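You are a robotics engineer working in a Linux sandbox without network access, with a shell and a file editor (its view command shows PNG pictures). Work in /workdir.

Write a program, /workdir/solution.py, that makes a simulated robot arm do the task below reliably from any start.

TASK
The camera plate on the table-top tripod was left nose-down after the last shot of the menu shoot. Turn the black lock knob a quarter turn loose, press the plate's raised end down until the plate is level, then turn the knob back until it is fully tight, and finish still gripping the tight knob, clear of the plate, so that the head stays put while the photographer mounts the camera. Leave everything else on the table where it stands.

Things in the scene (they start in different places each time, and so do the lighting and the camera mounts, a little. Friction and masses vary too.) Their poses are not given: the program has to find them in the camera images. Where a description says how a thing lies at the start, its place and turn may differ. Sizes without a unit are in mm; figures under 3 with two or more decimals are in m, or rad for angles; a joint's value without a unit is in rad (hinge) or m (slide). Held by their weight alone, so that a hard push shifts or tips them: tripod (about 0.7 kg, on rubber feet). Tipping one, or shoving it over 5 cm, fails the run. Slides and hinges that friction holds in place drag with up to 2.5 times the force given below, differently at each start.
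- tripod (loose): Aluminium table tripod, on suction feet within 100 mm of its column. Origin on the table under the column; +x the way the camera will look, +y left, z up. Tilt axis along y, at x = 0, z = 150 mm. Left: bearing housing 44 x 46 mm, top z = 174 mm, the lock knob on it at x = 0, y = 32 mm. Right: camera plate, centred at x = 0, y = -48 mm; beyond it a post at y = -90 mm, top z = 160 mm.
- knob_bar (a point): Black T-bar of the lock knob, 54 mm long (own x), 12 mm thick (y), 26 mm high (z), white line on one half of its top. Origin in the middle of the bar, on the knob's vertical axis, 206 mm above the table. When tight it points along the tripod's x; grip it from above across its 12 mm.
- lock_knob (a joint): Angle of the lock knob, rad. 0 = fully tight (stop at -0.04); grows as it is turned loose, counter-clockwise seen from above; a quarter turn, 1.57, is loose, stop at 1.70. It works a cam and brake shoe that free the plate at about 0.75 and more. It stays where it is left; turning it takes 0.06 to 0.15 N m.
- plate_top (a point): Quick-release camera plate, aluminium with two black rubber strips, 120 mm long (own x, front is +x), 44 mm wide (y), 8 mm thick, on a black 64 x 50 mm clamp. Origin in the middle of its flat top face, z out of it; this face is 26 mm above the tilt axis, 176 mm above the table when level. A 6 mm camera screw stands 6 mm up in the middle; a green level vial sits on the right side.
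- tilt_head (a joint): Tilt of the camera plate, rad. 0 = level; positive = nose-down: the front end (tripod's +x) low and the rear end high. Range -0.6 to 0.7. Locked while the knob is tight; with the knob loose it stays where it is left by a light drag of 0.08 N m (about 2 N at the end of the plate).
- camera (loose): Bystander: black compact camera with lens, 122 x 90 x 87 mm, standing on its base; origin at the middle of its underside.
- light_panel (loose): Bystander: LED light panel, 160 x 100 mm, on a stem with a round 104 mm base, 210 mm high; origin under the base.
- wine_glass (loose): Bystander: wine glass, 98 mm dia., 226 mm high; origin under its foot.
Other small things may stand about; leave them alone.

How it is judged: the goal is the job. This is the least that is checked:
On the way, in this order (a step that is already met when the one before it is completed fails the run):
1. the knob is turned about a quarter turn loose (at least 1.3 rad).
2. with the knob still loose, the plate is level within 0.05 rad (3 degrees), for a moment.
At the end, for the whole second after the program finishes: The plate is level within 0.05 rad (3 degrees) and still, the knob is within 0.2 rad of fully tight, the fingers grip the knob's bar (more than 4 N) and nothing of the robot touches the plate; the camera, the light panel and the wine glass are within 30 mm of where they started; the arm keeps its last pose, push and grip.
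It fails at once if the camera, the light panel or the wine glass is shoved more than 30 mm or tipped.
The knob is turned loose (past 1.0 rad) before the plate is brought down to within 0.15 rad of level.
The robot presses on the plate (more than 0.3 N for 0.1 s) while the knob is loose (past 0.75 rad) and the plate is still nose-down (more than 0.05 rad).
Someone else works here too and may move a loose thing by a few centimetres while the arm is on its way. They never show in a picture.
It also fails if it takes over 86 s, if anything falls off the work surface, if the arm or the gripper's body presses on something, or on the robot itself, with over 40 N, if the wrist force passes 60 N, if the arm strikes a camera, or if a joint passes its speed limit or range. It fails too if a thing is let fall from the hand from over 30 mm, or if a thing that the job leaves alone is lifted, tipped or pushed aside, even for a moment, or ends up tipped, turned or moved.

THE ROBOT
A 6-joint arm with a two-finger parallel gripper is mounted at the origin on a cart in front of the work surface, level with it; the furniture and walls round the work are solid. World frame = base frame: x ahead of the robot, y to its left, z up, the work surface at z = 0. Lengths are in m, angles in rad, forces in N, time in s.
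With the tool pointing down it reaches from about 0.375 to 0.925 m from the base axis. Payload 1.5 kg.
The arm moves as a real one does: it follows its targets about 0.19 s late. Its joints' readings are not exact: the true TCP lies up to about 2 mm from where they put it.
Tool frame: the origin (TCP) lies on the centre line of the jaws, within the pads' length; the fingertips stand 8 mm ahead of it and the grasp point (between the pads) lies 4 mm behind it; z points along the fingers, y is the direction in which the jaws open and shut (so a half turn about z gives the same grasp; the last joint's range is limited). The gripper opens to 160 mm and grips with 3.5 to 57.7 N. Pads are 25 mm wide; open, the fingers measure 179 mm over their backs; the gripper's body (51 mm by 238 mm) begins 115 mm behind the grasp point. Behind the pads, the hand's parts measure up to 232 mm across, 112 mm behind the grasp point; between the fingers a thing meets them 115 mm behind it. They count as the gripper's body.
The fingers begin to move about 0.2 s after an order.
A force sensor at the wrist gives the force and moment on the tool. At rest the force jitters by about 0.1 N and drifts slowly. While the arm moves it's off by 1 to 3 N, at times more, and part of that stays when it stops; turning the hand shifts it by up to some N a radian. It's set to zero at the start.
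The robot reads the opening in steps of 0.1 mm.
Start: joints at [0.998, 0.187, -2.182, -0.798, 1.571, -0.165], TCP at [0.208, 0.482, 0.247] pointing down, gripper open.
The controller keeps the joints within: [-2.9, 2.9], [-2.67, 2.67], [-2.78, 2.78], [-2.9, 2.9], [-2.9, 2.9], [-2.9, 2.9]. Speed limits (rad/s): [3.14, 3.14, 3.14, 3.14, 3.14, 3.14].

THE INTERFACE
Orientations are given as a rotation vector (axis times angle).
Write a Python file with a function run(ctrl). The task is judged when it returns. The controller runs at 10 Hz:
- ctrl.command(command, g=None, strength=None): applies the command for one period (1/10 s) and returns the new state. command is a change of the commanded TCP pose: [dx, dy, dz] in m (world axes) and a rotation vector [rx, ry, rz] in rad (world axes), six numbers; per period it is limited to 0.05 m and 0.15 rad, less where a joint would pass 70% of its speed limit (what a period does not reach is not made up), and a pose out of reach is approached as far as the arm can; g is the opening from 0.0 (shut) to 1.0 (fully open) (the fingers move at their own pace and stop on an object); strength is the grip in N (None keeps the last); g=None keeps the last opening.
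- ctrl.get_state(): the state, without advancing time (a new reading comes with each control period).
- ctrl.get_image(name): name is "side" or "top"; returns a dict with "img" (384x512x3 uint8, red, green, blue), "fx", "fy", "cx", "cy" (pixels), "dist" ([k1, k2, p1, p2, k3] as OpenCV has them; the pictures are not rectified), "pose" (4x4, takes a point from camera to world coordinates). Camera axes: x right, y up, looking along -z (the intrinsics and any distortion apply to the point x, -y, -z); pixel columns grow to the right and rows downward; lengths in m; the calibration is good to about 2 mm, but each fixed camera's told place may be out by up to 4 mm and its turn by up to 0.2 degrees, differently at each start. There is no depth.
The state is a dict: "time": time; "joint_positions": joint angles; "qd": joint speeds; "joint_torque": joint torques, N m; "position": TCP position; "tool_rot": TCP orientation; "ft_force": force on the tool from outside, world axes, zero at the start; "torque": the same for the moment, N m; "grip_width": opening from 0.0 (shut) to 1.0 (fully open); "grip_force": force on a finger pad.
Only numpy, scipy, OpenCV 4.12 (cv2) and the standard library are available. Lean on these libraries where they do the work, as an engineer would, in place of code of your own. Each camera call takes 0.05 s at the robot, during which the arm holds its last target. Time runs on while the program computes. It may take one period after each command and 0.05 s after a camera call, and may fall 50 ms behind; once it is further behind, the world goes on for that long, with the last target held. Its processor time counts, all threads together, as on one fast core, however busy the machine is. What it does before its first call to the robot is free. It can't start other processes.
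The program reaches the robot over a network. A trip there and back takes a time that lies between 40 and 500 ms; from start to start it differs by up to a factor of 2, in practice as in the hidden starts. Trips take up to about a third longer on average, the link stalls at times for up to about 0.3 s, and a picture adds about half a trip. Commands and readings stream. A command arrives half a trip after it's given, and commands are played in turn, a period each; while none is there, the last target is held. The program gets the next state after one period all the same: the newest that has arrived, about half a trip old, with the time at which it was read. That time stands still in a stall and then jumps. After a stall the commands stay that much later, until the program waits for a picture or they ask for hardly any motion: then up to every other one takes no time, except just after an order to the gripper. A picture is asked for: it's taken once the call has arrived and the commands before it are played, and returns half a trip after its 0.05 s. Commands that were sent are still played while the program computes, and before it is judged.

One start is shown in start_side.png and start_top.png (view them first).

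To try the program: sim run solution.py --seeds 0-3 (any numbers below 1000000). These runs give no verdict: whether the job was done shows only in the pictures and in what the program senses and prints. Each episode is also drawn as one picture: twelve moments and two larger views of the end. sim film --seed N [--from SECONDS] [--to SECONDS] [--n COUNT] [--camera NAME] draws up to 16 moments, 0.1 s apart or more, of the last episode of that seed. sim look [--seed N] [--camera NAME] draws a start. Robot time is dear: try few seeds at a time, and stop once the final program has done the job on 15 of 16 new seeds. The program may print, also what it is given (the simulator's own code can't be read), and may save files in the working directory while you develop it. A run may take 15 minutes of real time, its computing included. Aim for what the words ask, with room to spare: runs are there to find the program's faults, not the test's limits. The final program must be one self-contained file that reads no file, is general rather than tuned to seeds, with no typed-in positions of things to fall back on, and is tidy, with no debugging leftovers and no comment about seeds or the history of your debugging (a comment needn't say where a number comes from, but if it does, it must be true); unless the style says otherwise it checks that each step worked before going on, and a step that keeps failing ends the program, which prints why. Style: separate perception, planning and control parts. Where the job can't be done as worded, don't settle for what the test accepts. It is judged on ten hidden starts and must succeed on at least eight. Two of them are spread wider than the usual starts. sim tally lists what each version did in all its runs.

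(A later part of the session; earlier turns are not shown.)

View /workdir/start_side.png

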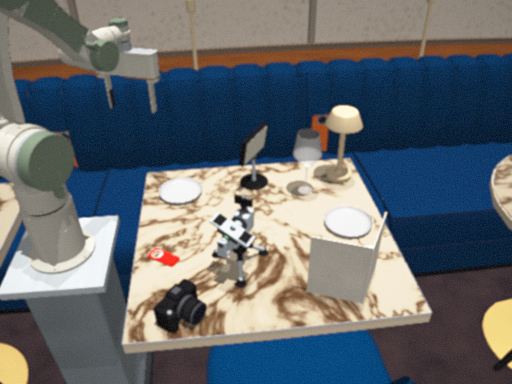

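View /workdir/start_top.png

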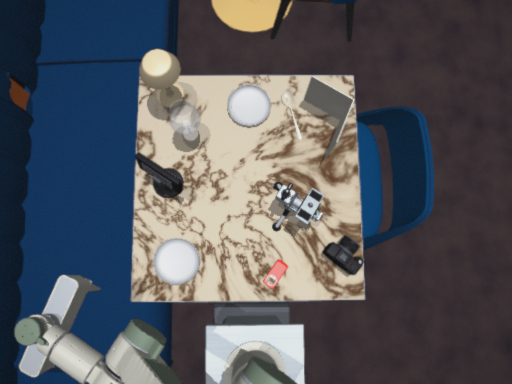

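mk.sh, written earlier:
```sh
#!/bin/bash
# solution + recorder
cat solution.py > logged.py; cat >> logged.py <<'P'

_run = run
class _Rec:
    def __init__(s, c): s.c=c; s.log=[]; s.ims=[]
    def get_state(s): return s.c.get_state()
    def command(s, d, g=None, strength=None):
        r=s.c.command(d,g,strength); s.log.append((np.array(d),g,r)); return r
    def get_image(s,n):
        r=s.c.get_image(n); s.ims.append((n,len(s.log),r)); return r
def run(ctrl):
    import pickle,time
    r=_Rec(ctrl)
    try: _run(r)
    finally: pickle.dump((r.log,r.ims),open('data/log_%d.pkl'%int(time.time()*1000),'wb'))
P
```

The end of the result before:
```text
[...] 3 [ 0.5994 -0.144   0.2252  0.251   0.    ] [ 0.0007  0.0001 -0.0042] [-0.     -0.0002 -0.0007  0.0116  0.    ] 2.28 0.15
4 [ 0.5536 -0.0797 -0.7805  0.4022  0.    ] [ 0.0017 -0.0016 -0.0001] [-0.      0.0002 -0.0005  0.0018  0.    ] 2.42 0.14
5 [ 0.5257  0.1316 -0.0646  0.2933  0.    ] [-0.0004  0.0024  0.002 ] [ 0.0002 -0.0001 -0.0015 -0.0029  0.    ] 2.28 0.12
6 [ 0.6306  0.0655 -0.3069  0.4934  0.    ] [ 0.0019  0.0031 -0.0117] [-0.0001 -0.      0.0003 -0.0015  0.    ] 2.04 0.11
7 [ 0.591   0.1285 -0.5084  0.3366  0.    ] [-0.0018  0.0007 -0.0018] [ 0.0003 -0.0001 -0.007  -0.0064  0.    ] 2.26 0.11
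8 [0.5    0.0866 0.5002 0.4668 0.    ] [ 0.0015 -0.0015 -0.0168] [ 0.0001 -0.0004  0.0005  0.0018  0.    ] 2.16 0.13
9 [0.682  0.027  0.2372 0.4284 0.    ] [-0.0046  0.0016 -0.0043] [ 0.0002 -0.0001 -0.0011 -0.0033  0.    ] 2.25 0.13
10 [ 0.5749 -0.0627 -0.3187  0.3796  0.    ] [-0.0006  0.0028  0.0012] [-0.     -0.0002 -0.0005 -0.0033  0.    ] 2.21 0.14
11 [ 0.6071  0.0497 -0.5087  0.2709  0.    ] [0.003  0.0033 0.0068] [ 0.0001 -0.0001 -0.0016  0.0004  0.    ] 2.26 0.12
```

```bash
cd /workdir; ./mk.sh; sim run logged.py --seeds 0; mv data/log_*.pkl data/L0.pkl; python3 -c "import matplotlib; print('mpl')"; ls pics
```

```text
seed 0: ran (80.74 s, 1.19 s of it while the program computed)
  peaks (forces smoothed over 0.04 s; joint_speed as a share of its limit): {'wrist_N': 12.03, 'joint_speed': 0.39}
  printed:
    2.5 found [ 0.5329  0.0533 -0.5347  0.4619  0.    ] [-0.0021  0.0012  0.0043  0.      0.    ]
    unsettled [-0.0031 -0.0048 -0.0048] [-0.0107  0.0091 -0.    ]
    8.6 hover 0.0007221904453154822 [ 0.5325  0.053  -0.5228  0.4584  0.    ]
    unsettled [-0.0031 -0.0048 -0.0048] [-0.0109  0.009   0.    ]
    17.3 along [-0.0003  0.0002  0.    ]
    unsettled [-0.0031 -0.0048 -0.0048] [0.0089 0.0108 0.    ]
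    24.0 across [-0.0038 -0.0066 -0.    ]
    unsettled [-0.0031 -0.0048 -0.0048] [0.0089 0.0108 0.    ]
    27.5 grip 0.011936984246061518 29.51787382364273
    unsettled [-0.0031 -0.0049 -0.0048] [-0.011   0.0089 -0.0001]
    32.7 turned
    unsettled [-0.0031 -0.0048 -0.0048] [-0.0108  0.0089 -0.    ]
    35.9 look 0.0005875005295580316 [ 0.5282  0.046  -0.5188  0.4563  1.5708]
    unsettled [-0.0031 -0.0048 -0.0048] [-0.0108  0.0089 -0.    ]
    40.1 press
    unsettled [-0.0024 -0.0055 -0.0045] [-0.0123  0.0075 -0.0008]
    46.4 0.18695141436228754 0.1914505740214007 [-5.2723  0.907   6.2263  0.4322  1.485   0.0704]
    47.2 0.18645141436228754 0.19084652217113712 [-5.5132  1.3425  6.5287  0.4689  1.5763  0.0702]
    48.0 0.18595141436228754 0.19046017183458475 [-0.1138  0.0141 -0.0068  0.0011  0.0083 -0.0012]
    48.8 0.18545141436228754 0.19035197334818058 [-0.306  -0.1901  0.1007 -0.0031  0.0152 -0.    ]
    49.6 0.18495141436228754 0.1900261597368549 [-2.4252  0.3001  4.655   0.193   0.7512  0.0362]
    50.4 0.18445141436228754 0.1890313644049369 [-3.021   1.2844  5.3442  0.4626  0.9765  0.0126]
    51.2 0.18395141436228754 0.18831266241714184 [-4.1106  1.7949  5.948   0.5752  1.25    0.0156]
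    52.0 0.18345141436228754 0.1877160111883959 [-4.5153  1.7807  6.0434  0.6175  1.3456  0.0127]
    52.8 0.18295141436228754 0.18713659938534466 [-4.6043  1.7505  5.9838  0.6438  1.406   0.0134]
    53.6 0.18245141436228754 0.18659713131541542 [-4.9093  1.9056  6.0481  0.6565  1.4395  0.0114]
    54.4 0.18195141436228754 0.18607716285698253 [-4.8918  1.9326  6.2918  0.6472  1.4366  0.0072]
    55.2 0.18145141436228754 0.1855679709115254 [-5.1149  2.1053  6.0636  0.6535  1.4273  0.0051]
    56.0 0.18095141436228754 0.18526293693802195 [-5.4504  1.947   6.9615  0.6236  1.5207  0.0111]
    56.8 0.18045141436228754 0.18537144776797024 [-6.6319  1.4118 10.2665  0.5284  1.8656  0.0261]
    unsettled [-0.0031 -0.0048 -0.0048] [-0.0108  0.0089  0.    ]
    61.0 look 0.0007352246208411631 [ 0.5278  0.0467 -0.5213 -0.037   1.5708]
    unsettled [-0.0031 -0.0048 -0.0048] [-0.0109  0.0089 -0.    ]
    68.0 across [-0.0002  0.0001  0.    ]
    unsettled [-0.0031 -0.0048 -0.0047] [-0.0109  0.0087 -0.0001]
    71.4 grip 0.011819954988747189 29.996153712272644
    unsettled [-0.0031 -0.0048 -0.0048] [0.0098 0.01   0.    ]
    78.7 look 0.0016574327829318447 [ 0.5272  0.0467 -0.5848 -0.0579  0.    ]
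seed 0 drawn, picture: /workdir/pics/film_13_0.png
1 run
film_13_0.png
look_1.png
look_2.png
look_3.png
z.png
z0.png
Traceback (most recent call last):
  File "<string>", line 1, in <module>
    import matplotlib; print('mpl')
    ^^^^^^^^^^^^^^^^^
ModuleNotFoundError: No module named 'matplotlib'
```

```bash
cd /workdir; cat > show.py <<'E'
import pickle,sys,numpy as np
from scipy.spatial.transform import Rotation as R
np.set_printoptions(precision=2,suppress=True,linewidth=200,floatmode='fixed',sign=' ')
log,ims=pickle.load(open(f'data/L{sys.argv[1]}.pkl','rb'))
st=int(sys.argv[2]);rg=[tuple(map(float,a.split('-'))) for a in sys.argv[3:]]
cum=np.zeros(6)
for i,(d,g,s) in enumerate(log):
    cum+=d
    if i%st==0 and any(a<=s['time']<=b for a,b in rg):
        M=R.from_rotvec(s['tool_rot']).as_matrix();h=np.arctan2(M[1,0],M[0,0]);F=s['ft_force']
        print(f"{s['time']:.2f}",s['position']*1e3,f"cz{cum[2]*1e3+247:.1f} ch{cum[5]+1.163:.3f} h{h:.3f} g{-1 if g is None else g*160:.1f} w{s['grip_width']*160:.1f} gf{s['grip_force']:.1f}",F,f"Fx{F@M[:,0]:.2f} Fy{F@M[:,1]:.2f} Mx{s['torque']@M[:,0]:.3f} Mz{s['torque'][2]:.3f}")
E
python3 show.py 0 1 0-3.2 14.5-18 21.5-24.8; python3 show.py 0 2 26-31.5 40-45 71-77
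```

View /workdir/pics/film_13_0.png

```text
1.94 [ 205.09  477.13  241.78] cz250.9 ch1.163 h1.163 g80.0 w160.0 gf0.0 [ 0.09 -0.10 -0.15] Fx-0.06 Fy0.12 Mx0.002 Mz0.005
2.04 [ 205.09  477.14  241.79] cz261.7 ch1.163 h1.163 g-1.0 w160.0 gf0.0 [-0.02 -0.24 -0.12] Fx-0.23 Fy0.08 Mx-0.003 Mz-0.004
2.13 [ 205.10  477.13  241.78] cz277.4 ch1.163 h1.163 g-1.0 w160.0 gf0.0 [ 0.10 -0.14 -0.10] Fx-0.09 Fy0.15 Mx0.001 Mz0.002
2.24 [ 205.48  477.68  243.07] cz294.8 ch1.163 h1.163 g-1.0 w160.0 gf0.0 [-0.15 -0.27 -0.77] Fx-0.30 Fy-0.03 Mx0.019 Mz-0.000
2.34 [ 206.14  478.68  248.41] cz310.5 ch1.163 h1.163 g-1.0 w154.4 gf0.0 [ 0.15  0.26 -1.28] Fx0.29 Fy0.03 Mx-0.003 Mz0.001
2.43 [ 206.54  479.27  257.58] cz321.4 ch1.163 h1.163 g-1.0 w138.0 gf0.0 [ 0.12  0.11 -1.69] Fx0.14 Fy0.06 Mx0.007 Mz-0.004
2.54 [ 207.24  480.43  273.66] cz325.3 ch1.163 h1.163 g-1.0 w116.3 gf0.0 [-1.34 -0.07 -0.29] Fx-0.59 Fy-1.20 Mx0.013 Mz0.005
2.64 [ 207.51  480.92  289.41] cz325.3 ch1.163 h1.163 g-1.0 w96.1 gf0.0 [ 0.07  0.07 -0.23] Fx0.09 Fy0.03 Mx0.002 Mz-0.007
2.73 [ 207.61  481.14  303.08] cz325.3 ch1.162 h1.163 g-1.0 w82.7 gf0.0 [ 0.30  0.62 -0.83] Fx0.68 Fy0.03 Mx0.020 Mz0.003
2.84 [ 207.87  481.55  315.99] cz325.3 ch1.160 h1.163 g-1.0 w80.3 gf0.0 [-0.23 -0.05  0.88] Fx-0.12 Fy-0.19 Mx0.022 Mz0.003
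2.94 [ 207.90  481.57  321.85] cz325.3 ch1.158 h1.163 g-1.0 w80.0 gf0.0 [ 0.39  0.59  0.65] Fx0.71 Fy0.12 Mx0.021 Mz-0.003
3.04 [ 208.99  480.76  322.93] cz325.3 ch1.155 h1.164 g-1.0 w80.0 gf0.0 [-0.34  0.42  0.19] Fx0.25 Fy-0.48 Mx0.038 Mz-0.002
3.14 [ 212.67  479.30  323.35] cz325.3 ch1.151 h1.163 g-1.0 w80.0 gf0.0 [-0.54 -0.16 -0.33] Fx-0.36 Fy-0.43 Mx0.043 Mz0.006
14.57 [ 551.56   85.49  210.78] cz211.3 ch1.048 h1.048 g65.5 w67.9 gf0.0 [ 0.14  0.05 -0.01] Fx0.11 Fy0.09 Mx0.008 Mz-0.003
14.65 [ 551.56   85.49  210.78] cz211.3 ch1.048 h1.048 g65.0 w67.5 gf0.0 [ 0.06  0.07 -0.21] Fx0.09 Fy0.02 Mx0.008 Mz-0.001
14.76 [ 551.56   85.50  210.77] cz211.3 ch1.048 h1.048 g64.5 w66.9 gf0.0 [ 0.15  0.07 -0.24] Fx0.13 Fy0.10 Mx0.008 Mz-0.001
14.87 [ 551.57   85.49  210.78] cz211.3 ch1.048 h1.048 g64.0 w66.4 gf0.0 [ 0.03  0.23 -0.26] Fx0.21 Fy-0.09 Mx-0.001 Mz-0.002
14.97 [ 551.57   85.49  210.78] cz211.3 ch1.048 h1.048 g63.5 w65.9 gf0.0 [ 0.04  0.03 -0.10] Fx0.04 Fy0.01 Mx0.007 Mz-0.003
15.07 [ 551.57   85.50  210.79] cz211.3 ch1.048 h1.048 g63.0 w65.4 gf0.0 [ 0.05  0.17 -0.26] Fx0.17 Fy-0.04 Mx0.011 Mz-0.002
15.16 [ 551.57   85.49  210.78] cz211.3 ch1.048 h1.048 g62.5 w65.0 gf0.0 [ 0.07  0.12 -0.25] Fx0.14 Fy0.00 Mx0.004 Mz-0.001
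15.27 [ 551.57   85.49  210.79] cz211.3 ch1.048 h1.048 g62.0 w64.4 gf0.0 [ 0.13  0.03 -0.12] Fx0.09 Fy0.10 Mx0.007 Mz-0.004
15.36 [ 551.56   85.50  210.78] cz211.3 ch1.048 h1.048 g61.5 w64.0 gf0.0 [ 0.09  0.01 -0.18] Fx0.05 Fy0.08 Mx0.008 Mz-0.008
15.47 [ 551.56   85.49  210.78] cz211.3 ch1.048 h1.048 g61.0 w63.4 gf0.0 [ 0.13  0.01 -0.21] Fx0.07 Fy0.11 Mx0.008 Mz-0.003
15.56 [ 551.57   85.49  210.78] cz211.3 ch1.048 h1.048 g60.5 w63.0 gf0.0 [-0.01 -0.08 -0.10] Fx-0.08 Fy0.04 Mx0.011 Mz0.002
15.67 [ 551.56   85.50  210.78] cz211.3 ch1.048 h1.048 g60.0 w62.4 gf0.0 [ 0.05  0.04 -0.24] Fx0.06 Fy0.02 Mx0.006 Mz0.001
15.77 [ 551.57   85.49  210.79] cz211.3 ch1.048 h1.048 g59.5 w61.9 gf0.0 [ 0.13 -0.06 -0.06] Fx0.02 Fy0.14 Mx0.001 Mz-0.004
15.87 [ 551.57   85.49  210.79] cz211.3 ch1.048 h1.048 g59.0 w61.4 gf0.0 [ 0.08  0.15 -0.16] Fx0.17 Fy-0.01 Mx0.006 Mz-0.002
15.96 [ 551.56   85.49  210.77] cz211.3 ch1.048 h1.048 g58.5 w61.0 gf0.0 [ 0.06  0.03 -0.18] Fx0.05 Fy0.04 Mx0.003 Mz0.000
16.07 [ 551.57   85.50  210.79] cz211.3 ch1.048 h1.048 g58.0 w60.4 gf0.0 [ 0.18 -0.05 -0.32] Fx0.04 Fy0.18 Mx0.006 Mz0.003
16.17 [ 551.57   85.49  210.78] cz211.3 ch1.048 h1.048 g57.5 w59.9 gf0.0 [ 0.14  0.04 -0.13] Fx0.10 Fy0.10 Mx0.010 Mz0.003
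16.27 [ 551.56   85.49  210.78] cz211.3 ch1.048 h1.048 g57.0 w59.5 gf0.0 [ 0.09 -0.11 -0.10] Fx-0.05 Fy0.13 Mx0.006 Mz-0.004
16.36 [ 551.57   85.49  210.79] cz211.3 ch1.048 h1.048 g56.5 w59.0 gf0.0 [ 0.18  0.16 -0.15] Fx0.22 Fy0.08 Mx0.007 Mz-0.004
16.40 [ 551.57   85.49  210.79] cz211.3 ch1.048 h1.048 g56.0 w58.7 gf0.0 [-0.01  0.02 -0.25] Fx0.01 Fy-0.02 Mx-0.002 Mz-0.001
16.57 [ 551.56   85.49  210.78] cz211.3 ch1.048 h1.048 g55.5 w57.9 gf0.0 [ 0.22  0.21 -0.16] Fx0.29 Fy0.08 Mx0.009 Mz-0.002
16.67 [ 551.56   85.49  210.79] cz211.3 ch1.048 h1.048 g55.0 w57.3 gf0.0 [ 0.12  0.09 -0.16] Fx0.14 Fy0.06 Mx0.009 Mz-0.002
16.76 [ 551.56   85.49  210.78] cz211.3 ch1.048 h1.048 g54.5 w57.0 gf0.0 [ 0.06  0.19 -0.18] Fx0.19 Fy-0.05 Mx0.012 Mz-0.002
16.86 [ 551.57   85.48  210.78] cz211.3 ch1.048 h1.048 g54.0 w56.5 gf0.0 [ 0.12  0.06 -0.16] Fx0.11 Fy0.07 Mx0.010 Mz0.003
16.96 [ 551.56   85.49  210.78] cz211.3 ch1.048 h1.048 g53.5 w55.9 gf0.0 [ 0.05  0.10 -0.18] Fx0.11 Fy-0.00 Mx0.008 Mz-0.003
17.07 [ 551.56   85.49  210.78] cz211.3 ch1.048 h1.048 g53.0 w55.4 gf0.0 [ 0.11 -0.01 -0.26] Fx0.04 Fy0.09 Mx0.004 Mz-0.001
17.17 [ 551.57   85.49  210.79] cz211.3 ch1.048 h1.048 g52.5 w54.9 gf0.0 [ 0.09  0.02 -0.10] Fx0.06 Fy0.07 Mx0.005 Mz-0.006
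17.27 [ 551.50   85.59  210.75] cz211.3 ch1.048 h1.048 g52.0 w54.4 gf0.5 [-0.85  0.22  0.60] Fx-0.22 Fy-0.84 Mx0.264 Mz0.014
17.37 [ 551.46   85.61  210.75] cz211.3 ch1.048 h1.048 g80.0 w54.2 gf5.0 [-1.30  0.12  1.32] Fx-0.52 Fy-1.18 Mx0.362 Mz0.029
17.47 [ 551.46   85.62  210.75] cz211.3 ch1.048 h1.048 g-1.0 w54.2 gf5.0 [-1.20 -0.08  1.27] Fx-0.65 Fy-0.99 Mx0.350 Mz0.025
17.57 [ 551.46   85.62  210.75] cz211.3 ch1.048 h1.048 g-1.0 w54.2 gf5.0 [-1.23  0.13  0.93] Fx-0.49 Fy-1.13 Mx0.338 Mz0.029
17.66 [ 551.46   85.62  210.74] cz211.3 ch1.048 h1.048 g80.0 w54.2 gf5.0 [-1.28  0.09  1.16] Fx-0.54 Fy-1.15 Mx0.340 Mz0.038
17.77 [ 551.48   85.58  210.75] cz211.3 ch1.048 h1.048 g-1.0 w54.9 gf0.0 [-0.19 -0.03 -0.46] Fx-0.12 Fy-0.15 Mx0.012 Mz-0.013
17.86 [ 551.48   85.51  210.73] cz211.3 ch1.048 h1.048 g-1.0 w68.2 gf0.0 [ 0.20  0.26 -0.45] Fx0.32 Fy0.04 Mx0.006 Mz-0.004
17.96 [ 551.33   85.49  210.59] cz211.3 ch1.048 h1.048 g-1.0 w78.5 gf0.0 [ 0.16 -0.01 -0.21] Fx0.06 Fy0.14 Mx-0.004 Mz-0.002
21.57 [ 551.28   85.66  210.78] cz211.3 ch-0.523 h-0.523 g-1.0 w80.0 gf0.0 [ 2.78 -3.79 -0.11] Fx4.30 Fy1.90 Mx-0.077 Mz-0.045
21.67 [ 551.28   85.67  210.78] cz211.3 ch-0.523 h-0.523 g-1.0 w80.0 gf0.0 [ 2.68 -3.89 -0.14] Fx4.26 Fy2.03 Mx-0.080 Mz-0.047
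21.76 [ 551.27   85.67  210.78] cz211.3 ch-0.523 h-0.523 g-1.0 w80.0 gf0.0 [ 2.53 -3.86 -0.04] Fx4.12 Fy2.08 Mx-0.085 Mz-0.049
21.87 [ 551.28   85.66  210.78] cz211.3 ch-0.523 h-0.523 g-1.0 w80.0 gf0.0 [ 2.74 -3.91  0.02] Fx4.32 Fy2.02 Mx-0.080 Mz-0.048
21.97 [ 551.27   85.66  210.78] cz211.3 ch-0.523 h-0.523 g-1.0 w80.0 gf0.0 [ 2.72 -3.95 -0.01] Fx4.33 Fy2.07 Mx-0.081 Mz-0.047
22.07 [ 551.27   85.67  210.78] cz211.3 ch-0.523 h-0.523 g28.0 w80.0 gf0.0 [ 2.80 -3.92  0.05] Fx4.38 Fy2.00 Mx-0.082 Mz-0.046
22.16 [ 551.27   85.67  210.78] cz211.3 ch-0.523 h-0.523 g-1.0 w80.0 gf0.0 [ 2.57 -3.84 -0.07] Fx4.14 Fy2.04 Mx-0.081 Mz-0.046
22.26 [ 551.28   85.66  210.78] cz211.3 ch-0.523 h-0.523 g-1.0 w80.0 gf0.0 [ 2.70 -3.87 -0.14] Fx4.27 Fy2.01 Mx-0.079 Mz-0.046
22.37 [ 551.27   85.67  210.77] cz211.3 ch-0.523 h-0.523 g-1.0 w80.0 gf0.0 [ 2.66 -3.69  0.06] Fx4.14 Fy1.87 Mx-0.082 Mz-0.040
22.46 [ 551.27   85.67  210.78] cz211.3 ch-0.523 h-0.523 g-1.0 w79.7 gf0.0 [ 2.69 -3.77 -0.17] Fx4.21 Fy1.92 Mx-0.080 Mz-0.043
22.56 [ 551.28   85.67  210.79] cz211.3 ch-0.523 h-0.523 g-1.0 w65.9 gf0.0 [ 2.68 -4.03 -0.08] Fx4.34 Fy2.15 Mx-0.075 Mz-0.046
22.66 [ 551.27   85.67  210.78] cz211.3 ch-0.523 h-0.523 g-1.0 w46.5 gf0.0 [ 2.62 -3.91 -0.06] Fx4.22 Fy2.08 Mx-0.077 Mz-0.045
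22.77 [ 551.28   85.67  210.79] cz211.3 ch-0.523 h-0.523 g-1.0 w30.4 gf0.0 [ 2.62 -3.91 -0.01] Fx4.22 Fy2.08 Mx-0.081 Mz-0.046
22.87 [ 551.27   85.67  210.78] cz211.3 ch-0.523 h-0.523 g-1.0 w28.3 gf0.0 [ 2.89 -3.75 -0.04] Fx4.38 Fy1.81 Mx-0.075 Mz-0.047
22.96 [ 551.28   85.66  210.78] cz211.3 ch-0.523 h-0.523 g-1.0 w28.1 gf0.0 [ 2.45 -3.70 -0.11] Fx3.96 Fy1.98 Mx-0.079 Mz-0.040
23.06 [ 551.27   85.66  210.78] cz211.3 ch-0.523 h-0.523 g-1.0 w28.0 gf0.0 [ 2.56 -3.92 -0.07] Fx4.17 Fy2.12 Mx-0.077 Mz-0.047
23.16 [ 551.27   85.67  210.78] cz211.3 ch-0.523 h-0.523 g-1.0 w28.0 gf0.0 [ 2.49 -3.83  0.05] Fx4.08 Fy2.08 Mx-0.082 Mz-0.044
23.26 [ 551.28   85.67  210.78] cz211.3 ch-0.523 h-0.523 g-1.0 w28.0 gf0.0 [ 2.68 -3.90 -0.11] Fx4.26 Fy2.04 Mx-0.081 Mz-0.044
23.37 [ 551.28   85.67  210.78] cz211.3 ch-0.523 h-0.523 g27.5 w28.0 gf0.0 [ 2.70 -3.83  0.09] Fx4.25 Fy1.97 Mx-0.077 Mz-0.047
23.47 [ 551.27   85.67  210.78] cz211.3 ch-0.523 h-0.523 g27.0 w28.0 gf0.0 [ 2.61 -3.93 -0.12] Fx4.22 Fy2.10 Mx-0.083 Mz-0.047
23.57 [ 551.28   85.67  210.78] cz211.3 ch-0.523 h-0.523 g26.5 w28.0 gf0.0 [ 2.71 -3.87 -0.12] Fx4.28 Fy2.00 Mx-0.077 Mz-0.043
23.67 [ 551.28   85.66  210.79] cz211.3 ch-0.523 h-0.523 g26.0 w28.0 gf0.0 [ 2.57 -3.89 -0.23] Fx4.17 Fy2.09 Mx-0.081 Mz-0.044
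23.77 [ 551.28   85.67  210.78] cz211.3 ch-0.523 h-0.523 g25.5 w27.9 gf0.0 [ 2.62 -3.90 -0.10] Fx4.21 Fy2.07 Mx-0.075 Mz-0.045
23.86 [ 551.28   85.67  210.78] cz211.3 ch-0.523 h-0.523 g25.0 w27.5 gf0.0 [ 2.58 -3.93 -0.15] Fx4.19 Fy2.12 Mx-0.078 Mz-0.041
23.97 [ 551.24   85.52  210.75] cz211.3 ch-0.523 h-0.523 g24.5 w26.9 gf0.3 [ 2.08 -4.11  0.16] Fx3.86 Fy2.53 Mx-0.217 Mz-0.048
24.07 [ 551.18   85.35  210.73] cz211.3 ch-0.523 h-0.523 g20.0 w26.4 gf0.6 [ 1.11 -4.30  0.73] Fx3.12 Fy3.18 Mx-0.384 Mz-0.048
24.15 [ 551.14   85.21  210.70] cz211.3 ch-0.523 h-0.523 g-1.0 w26.1 gf0.7 [ 1.09 -4.70  1.35] Fx3.31 Fy3.54 Mx-0.464 Mz-0.045
24.27 [ 551.06   84.97  210.67] cz211.3 ch-0.523 h-0.523 g-1.0 w25.4 gf1.2 [ 0.14 -5.27  2.27] Fx2.78 Fy4.51 Mx-0.706 Mz-0.052
24.36 [ 551.02   84.81  210.64] cz211.3 ch-0.523 h-0.523 g-1.0 w25.0 gf1.5 [-0.72 -5.53  2.75] Fx2.18 Fy5.16 Mx-0.834 Mz-0.055
24.47 [ 550.81   84.46  210.62] cz211.3 ch-0.523 h-0.521 g-1.0 w23.8 gf1.5 [-0.13 -5.85  3.24] Fx2.85 Fy5.15 Mx-0.809 Mz-0.040
24.56 [ 549.73   82.86  210.56] cz211.3 ch-0.523 h-0.522 g-1.0 w20.6 gf0.2 [ 2.60 -5.55  0.62] Fx5.03 Fy3.51 Mx-0.308 Mz-0.036
24.66 [ 548.15   81.59  210.37] cz211.3 ch-0.523 h-0.522 g-1.0 w20.0 gf0.0 [ 1.82 -3.29  0.16] Fx3.22 Fy1.95 Mx-0.091 Mz-0.036
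24.77 [ 547.67   80.27  210.60] cz211.3 ch-0.523 h-0.523 g-1.0 w20.0 gf0.0 [ 1.66 -3.70 -0.08] Fx3.28 Fy2.38 Mx-0.081 Mz-0.039
26.17 [ 547.48   79.08  210.79] cz211.3 ch-0.523 h-0.523 g-1.0 w20.0 gf0.0 [ 2.02 -3.69  0.09] Fx3.59 Fy2.19 Mx-0.083 Mz-0.040
26.36 [ 547.47   79.08  210.77] cz211.3 ch-0.523 h-0.523 g0.0 w20.0 gf0.0 [ 2.14 -3.75 -0.02] Fx3.73 Fy2.18 Mx-0.086 Mz-0.041
26.57 [ 547.48   79.07  210.78] cz211.3 ch-0.523 h-0.523 g-1.0 w20.0 gf0.0 [ 2.07 -3.77  0.01] Fx3.68 Fy2.23 Mx-0.087 Mz-0.041
26.77 [ 547.48   79.08  210.78] cz211.3 ch-0.523 h-0.523 g-1.0 w19.2 gf0.0 [ 2.22 -3.84 -0.16] Fx3.84 Fy2.22 Mx-0.082 Mz-0.041
26.92 [ 547.58   79.33  210.84] cz211.3 ch-0.523 h-0.522 g-1.0 w11.9 gf29.5 [ 2.83 -3.40 -1.04] Fx4.14 Fy1.54 Mx0.183 Mz0.033
27.17 [ 547.57   79.35  210.83] cz211.3 ch-0.523 h-0.522 g-1.0 w11.9 gf29.5 [ 2.96 -3.34 -1.04] Fx4.22 Fy1.42 Mx0.182 Mz0.029
27.37 [ 547.58   79.34  210.84] cz211.3 ch-0.523 h-0.522 g-1.0 w11.9 gf29.5 [ 3.12 -3.35 -1.10] Fx4.36 Fy1.35 Mx0.183 Mz0.034
27.56 [ 547.58   79.34  210.84] cz211.3 ch-0.519 h-0.522 g-1.0 w11.9 gf29.5 [ 3.04 -3.44 -1.07] Fx4.33 Fy1.46 Mx0.183 Mz0.029
27.77 [ 547.57   79.34  210.83] cz211.3 ch-0.489 h-0.522 g-1.0 w11.9 gf29.5 [ 3.15 -3.19 -0.99] Fx4.30 Fy1.19 Mx0.182 Mz0.032
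27.97 [ 547.58   79.33  210.84] cz211.3 ch-0.430 h-0.519 g-1.0 w11.8 gf29.6 [ 3.77 -3.27 -2.14] Fx4.86 Fy0.97 Mx0.324 Mz-0.007
28.16 [ 547.52   79.35  210.80] cz211.3 ch-0.345 h-0.499 g-1.0 w11.8 gf29.8 [ 3.15 -2.78 -0.50] Fx4.09 Fy0.94 Mx0.238 Mz-0.209
28.35 [ 547.50   79.33  210.80] cz211.3 ch-0.236 h-0.452 g-1.0 w11.8 gf29.8 [ 3.12 -2.17 -0.54] Fx3.75 Fy0.59 Mx0.326 Mz-0.203
28.42 [ 547.48   79.32  210.81] cz211.3 ch-0.108 h-0.430 g-1.0 w11.8 gf29.8 [ 2.49 -2.12 -0.15] Fx3.14 Fy0.89 Mx0.337 Mz-0.203
28.76 [ 547.45   79.30  210.79] cz211.3 ch0.035 h-0.279 g-1.0 w11.8 gf29.8 [ 2.88 -1.35 -0.15] Fx3.14 Fy0.51 Mx0.371 Mz-0.189
28.96 [ 547.46   79.29  210.79] cz211.3 ch0.186 h-0.223 g-1.0 w11.8 gf29.8 [ 2.92 -1.04  0.05] Fx3.08 Fy0.36 Mx0.369 Mz-0.197
29.16 [ 547.45   79.29  210.79] cz211.3 ch0.340 h-0.116 g-1.0 w11.8 gf29.8 [ 3.74 -1.63  0.00] Fx3.90 Fy1.19 Mx0.366 Mz-0.195
29.37 [ 547.46   79.28  210.80] cz211.3 ch0.491 h0.028 g-1.0 w11.8 gf29.8 [ 2.84 -0.94  0.00] Fx2.82 Fy1.02 Mx0.360 Mz-0.181
29.57 [ 547.46   79.26  210.79] cz211.3 ch0.633 h0.177 g-1.0 w11.8 gf29.8 [ 2.41 -0.06 -0.25] Fx2.36 Fy0.48 Mx0.336 Mz-0.176
29.77 [ 547.48   79.25  210.80] cz211.3 ch0.761 h0.330 g-1.0 w11.8 gf29.8 [ 2.03  0.90 -0.21] Fx2.21 Fy-0.19 Mx0.322 Mz-0.166
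29.97 [ 547.49   79.26  210.80] cz211.3 ch0.870 h0.480 g-1.0 w11.8 gf29.8 [ 2.15  1.22 -0.66] Fx2.46 Fy-0.09 Mx0.347 Mz-0.163
30.15 [ 547.47   79.25  210.80] cz211.3 ch0.955 h0.611 g-1.0 w11.8 gf29.8 [ 1.28  0.88  0.12] Fx1.55 Fy0.01 Mx0.292 Mz-0.159
30.37 [ 547.39   79.25  210.80] cz211.3 ch1.014 h0.750 g-1.0 w11.8 gf29.8 [ 2.22  1.18 -0.25] Fx2.42 Fy0.65 Mx0.161 Mz-0.160
30.57 [ 547.39   79.24  210.81] cz211.3 ch1.044 h0.860 g-1.0 w11.8 gf29.8 [ 1.54  0.60  0.45] Fx1.47 Fy0.78 Mx0.125 Mz-0.145
30.77 [ 547.39   79.24  210.80] cz211.3 ch1.048 h0.946 g-1.0 w11.8 gf29.8 [ 0.83  1.85  0.48] Fx1.99 Fy-0.40 Mx0.111 Mz-0.145
30.97 [ 547.39   79.24  210.81] cz211.3 ch1.048 h1.007 g-1.0 w11.8 gf29.8 [ 0.94  1.51  0.49] Fx1.79 Fy-0.01 Mx0.083 Mz-0.143
31.16 [ 547.42   79.23  210.80] cz211.3 ch1.048 h1.037 g-1.0 w11.8 gf29.8 [ 1.14  1.93  0.26] Fx2.25 Fy0.00 Mx0.102 Mz-0.147
31.37 [ 547.43   79.22  210.81] cz211.3 ch1.048 h1.047 g-1.0 w11.8 gf29.8 [ 1.15  1.77  0.07] Fx2.11 Fy0.11 Mx0.111 Mz-0.143
40.19 [ 532.07    4.28  212.64] cz213.1 ch1.052 h1.052 g-1.0 w81.0 gf0.0 [ 0.73  0.20  0.09] Fx0.53 Fy0.53 Mx-0.003 Mz-0.004
40.38 [ 532.08    4.29  212.64] cz212.9 ch1.052 h1.052 g-1.0 w81.0 gf0.0 [ 0.62  0.24 -0.07] Fx0.52 Fy0.42 Mx-0.007 Mz0.001
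40.59 [ 532.05    4.29  212.62] cz212.6 ch1.052 h1.052 g-1.0 w81.0 gf0.0 [ 0.57  0.23 -0.05] Fx0.48 Fy0.38 Mx-0.005 Mz-0.009
40.79 [ 531.75    4.34  212.39] cz212.0 ch1.052 h1.052 g-1.0 w81.0 gf0.0 [ 0.43  0.36  0.14] Fx0.53 Fy0.20 Mx0.001 Mz-0.003
40.99 [ 531.21    4.42  211.98] cz211.3 ch1.052 h1.052 g-1.0 w81.0 gf0.0 [ 0.18  0.15  0.19] Fx0.23 Fy0.08 Mx0.004 Mz-0.004
41.19 [ 530.39    4.59  211.35] cz210.4 ch1.052 h1.051 g-1.0 w81.0 gf0.0 [ 0.40  0.02 -0.02] Fx0.21 Fy0.34 Mx-0.010 Mz-0.007
41.39 [ 529.35    5.54  210.58] cz209.3 ch1.052 h1.052 g-1.0 w81.0 gf0.0 [ 0.66  0.23  0.01] Fx0.53 Fy0.46 Mx0.002 Mz-0.008
41.58 [ 528.26    6.38  209.89] cz208.0 ch1.052 h1.052 g-1.0 w81.0 gf0.0 [ 0.17  0.27 -0.05] Fx0.32 Fy0.01 Mx0.009 Mz-0.003
41.79 [ 526.83    7.27  208.92] cz206.6 ch1.052 h1.052 g-1.0 w81.0 gf0.0 [-0.00  0.24  0.05] Fx0.21 Fy-0.12 Mx0.005 Mz0.002
41.99 [ 525.40    8.12  207.89] cz205.0 ch1.052 h1.052 g-1.0 w81.0 gf0.0 [ 0.41  0.06 -0.01] Fx0.25 Fy0.32 Mx0.003 Mz-0.006
42.19 [ 523.97    8.99  206.86] cz203.4 ch1.052 h1.052 g-1.0 w81.0 gf0.0 [ 0.70  0.02 -0.20] Fx0.36 Fy0.60 Mx-0.011 Mz-0.002
42.39 [ 522.34    9.85  205.02] cz201.6 ch1.052 h1.052 g-1.0 w81.0 gf0.7 [ 0.43 -0.21  0.68] Fx0.05 Fy0.48 Mx-0.078 Mz-0.004
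42.58 [ 521.68   10.33  204.24] cz199.9 ch1.052 h1.052 g-1.0 w81.0 gf2.3 [-1.23 -0.99  5.73] Fx-1.39 Fy-0.55 Mx0.476 Mz0.063
42.78 [ 519.72   11.50  202.09] cz198.3 ch1.052 h1.052 g-1.0 w81.0 gf2.6 [-1.85  0.06  6.36] Fx-0.77 Fy-1.61 Mx0.838 Mz0.065
42.98 [ 518.12   12.45  200.21] cz196.7 ch1.052 h1.053 g-1.0 w81.0 gf2.8 [-2.99  0.50  7.11] Fx-0.94 Fy-2.82 Mx1.119 Mz0.075
43.18 [ 516.65   13.33  198.34] cz195.3 ch1.052 h1.053 g-1.0 w81.1 gf2.9 [-3.96  0.84  7.41] Fx-1.12 Fy-3.84 Mx1.347 Mz0.087
43.39 [ 515.33   14.11  196.53] cz194.1 ch1.052 h1.053 g-1.0 w81.1 gf3.0 [-4.46  1.15  6.99] Fx-1.11 Fy-4.43 Mx1.488 Mz0.087
43.59 [ 514.27   14.74  194.96] cz193.2 ch1.052 h1.053 g-1.0 w81.1 gf3.0 [-4.86  1.21  6.91] Fx-1.25 Fy-4.82 Mx1.555 Mz0.088
43.78 [ 513.49   15.19  193.71] cz192.6 ch1.052 h1.053 g-1.0 w81.1 gf3.0 [-5.08  1.30  7.33] Fx-1.28 Fy-5.06 Mx1.555 Mz0.080
43.88 [ 513.21   15.36  193.21] cz192.3 ch1.052 h1.053 g-1.0 w81.1 gf2.9 [-4.40  0.98  6.70] Fx-1.23 Fy-4.31 Mx1.491 Mz0.071
44.19 [ 512.52   15.78  191.97] cz192.2 ch1.052 h1.053 g-1.0 w81.1 gf2.8 [-4.30  1.21  6.26] Fx-0.99 Fy-4.33 Mx1.490 Mz0.073
44.39 [ 512.32   15.90  191.62] cz192.2 ch1.052 h1.053 g-1.0 w81.1 gf2.8 [-4.74  1.08  6.08] Fx-1.32 Fy-4.65 Mx1.503 Mz0.074
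44.59 [ 512.24   15.94  191.46] cz192.2 ch1.052 h1.053 g-1.0 w81.1 gf2.8 [-4.41  1.17  6.34] Fx-1.08 Fy-4.41 Mx1.493 Mz0.069
44.79 [ 512.24   15.94  191.45] cz192.2 ch1.052 h1.053 g-1.0 w81.1 gf2.8 [-4.69  1.15  6.20] Fx-1.23 Fy-4.64 Mx1.498 Mz0.075
44.99 [ 512.23   15.94  191.45] cz192.2 ch1.052 h1.053 g-1.0 w81.1 gf2.8 [-4.71  1.13  6.15] Fx-1.26 Fy-4.65 Mx1.498 Mz0.070
71.07 [ 546.66   79.42  210.75] cz211.3 ch1.052 h1.052 g-1.0 w11.8 gf30.0 [-0.66 -0.03  1.15] Fx-0.34 Fy-0.56 Mx0.216 Mz0.061
71.26 [ 546.67   79.42  210.76] cz211.3 ch1.052 h1.053 g-1.0 w11.8 gf30.0 [-0.66 -0.24  1.01] Fx-0.53 Fy-0.45 Mx0.210 Mz0.063
71.47 [ 546.67   79.42  210.76] cz211.3 ch1.048 h1.053 g-1.0 w11.8 gf30.0 [-0.56  0.05  1.09] Fx-0.22 Fy-0.50 Mx0.212 Mz0.058
71.66 [ 546.67   79.42  210.76] cz211.3 ch1.017 h1.053 g-1.0 w11.8 gf30.0 [-0.59 -0.04  1.04] Fx-0.32 Fy-0.49 Mx0.205 Mz0.061
71.87 [ 546.66   79.42  210.75] cz211.3 ch0.956 h1.051 g-1.0 w11.8 gf30.0 [-0.49 -0.36  1.00] Fx-0.54 Fy-0.24 Mx0.192 Mz0.148
72.06 [ 546.66   79.42  210.76] cz211.3 ch0.868 h1.031 g-1.0 w11.8 gf30.0 [-0.34 -0.13  1.26] Fx-0.27 Fy-0.22 Mx0.215 Mz0.147
72.27 [ 546.64   79.43  210.76] cz211.3 ch0.757 h0.981 g-1.0 w11.8 gf30.0 [-0.03  0.38  0.85] Fx0.31 Fy-0.23 Mx0.240 Mz0.146
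72.47 [ 546.61   79.44  210.75] cz211.3 ch0.626 h0.905 g-1.0 w11.8 gf30.0 [ 0.30  0.14  0.71] Fx0.30 Fy0.15 Mx0.232 Mz0.145
72.67 [ 546.57   79.48  210.76] cz211.3 ch0.481 h0.804 g-1.0 w11.8 gf30.0 [-0.39  0.64  0.62] Fx0.20 Fy-0.72 Mx0.233 Mz0.145
72.87 [ 546.52   79.52  210.76] cz211.3 ch0.329 h0.682 g-1.0 w11.8 gf30.0 [ 0.31  0.08  0.10] Fx0.29 Fy0.13 Mx0.204 Mz0.146
73.07 [ 546.46   79.57  210.76] cz211.3 ch0.175 h0.544 g-1.0 w11.8 gf30.0 [ 1.31 -0.34 -0.23] Fx0.94 Fy0.97 Mx0.159 Mz0.147
73.26 [ 546.42   79.63  210.77] cz211.3 ch0.026 h0.402 g-1.0 w11.8 gf30.0 [ 2.07 -0.97 -0.64] Fx1.52 Fy1.71 Mx0.107 Mz0.141
73.47 [ 546.36   79.70  210.78] cz211.3 ch-0.113 h0.243 g-1.0 w11.8 gf30.0 [ 2.57 -1.26 -1.48] Fx2.17 Fy1.83 Mx0.094 Mz0.134
73.67 [ 546.31   79.74  210.80] cz211.3 ch-0.234 h0.092 g-1.0 w11.8 gf30.0 [ 2.54 -1.15 -0.71] Fx2.41 Fy1.37 Mx0.099 Mz0.132
73.86 [ 546.31   79.53  210.86] cz211.3 ch-0.335 h-0.045 g-1.0 w11.8 gf30.0 [ 3.39 -2.01 -1.96] Fx3.45 Fy1.85 Mx0.032 Mz0.137
74.07 [ 546.24   79.58  210.87] cz211.3 ch-0.410 h-0.180 g-1.0 w11.8 gf30.0 [ 3.12 -2.62 -1.14] Fx3.52 Fy2.02 Mx0.062 Mz0.142
74.27 [ 546.21   79.61  210.88] cz211.3 ch-0.456 h-0.289 g-1.0 w11.8 gf30.0 [ 2.85 -3.30 -2.07] Fx3.64 Fy2.35 Mx0.095 Mz0.145
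74.38 [ 546.20   79.62  210.90] cz211.3 ch-0.471 h-0.342 g-1.0 w11.8 gf30.0 [ 2.71 -3.62 -1.79] Fx3.74 Fy2.50 Mx0.103 Mz0.142
74.66 [ 546.16   79.07  210.79] cz211.3 ch-0.474 h-0.432 g-1.0 w11.8 gf30.0 [ 3.53 -4.12 -1.79] Fx4.90 Fy2.26 Mx-0.089 Mz0.120
74.87 [ 546.37   79.14  210.75] cz211.3 ch-0.482 h-0.463 g-1.0 w11.8 gf30.0 [ 0.98 -4.38 -0.02] Fx2.83 Fy3.48 Mx-0.395 Mz0.115
75.07 [ 546.51   79.17  210.75] cz211.3 ch-0.494 h-0.472 g-1.0 w11.8 gf30.0 [ 0.28 -4.31  0.15] Fx2.21 Fy3.72 Mx-0.471 Mz0.111
75.27 [ 546.63   79.19  210.74] cz211.3 ch-0.509 h-0.479 g-1.0 w11.8 gf30.0 [-0.02 -4.24  0.65] Fx1.94 Fy3.78 Mx-0.521 Mz0.107
75.46 [ 546.69   79.20  210.75] cz211.3 ch-0.527 h-0.488 g-1.0 w11.8 gf30.0 [ 0.25 -4.61  0.49] Fx2.39 Fy3.95 Mx-0.499 Mz0.115
75.67 [ 546.69   79.21  210.75] cz211.3 ch-0.546 h-0.503 g-1.0 w11.8 gf30.0 [ 0.49 -4.99  0.51] Fx2.84 Fy4.14 Mx-0.528 Mz0.105
75.86 [ 546.68   79.23  210.75] cz211.3 ch-0.563 h-0.519 g-1.0 w11.8 gf30.0 [ 0.79 -4.78  0.49] Fx3.07 Fy3.76 Mx-0.536 Mz0.108
76.06 [ 546.72   79.26  210.75] cz211.3 ch-0.579 h-0.537 g-1.0 w11.8 gf30.0 [ 0.82 -5.24 -0.11] Fx3.38 Fy4.08 Mx-0.503 Mz0.127
76.26 [ 546.71   79.28  210.76] cz211.3 ch-0.591 h-0.555 g-1.0 w11.8 gf30.0 [ 1.05 -5.32 -0.37] Fx3.69 Fy3.97 Mx-0.526 Mz0.101
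76.47 [ 546.71   79.29  210.76] cz211.3 ch-0.599 h-0.572 g-1.0 w11.8 gf30.0 [ 1.04 -5.05 -0.79] Fx3.59 Fy3.68 Mx-0.530 Mz0.105
76.67 [ 546.71   79.32  210.76] cz211.3 ch-0.601 h-0.586 g-1.0 w11.8 gf30.0 [ 0.98 -5.18 -0.47] Fx3.67 Fy3.77 Mx-0.526 Mz0.110
76.87 [ 546.72   79.35  210.76] cz211.3 ch-0.601 h-0.595 g-1.0 w11.8 gf30.0 [ 0.89 -5.50 -0.65] Fx3.81 Fy4.05 Mx-0.541 Mz0.112
```

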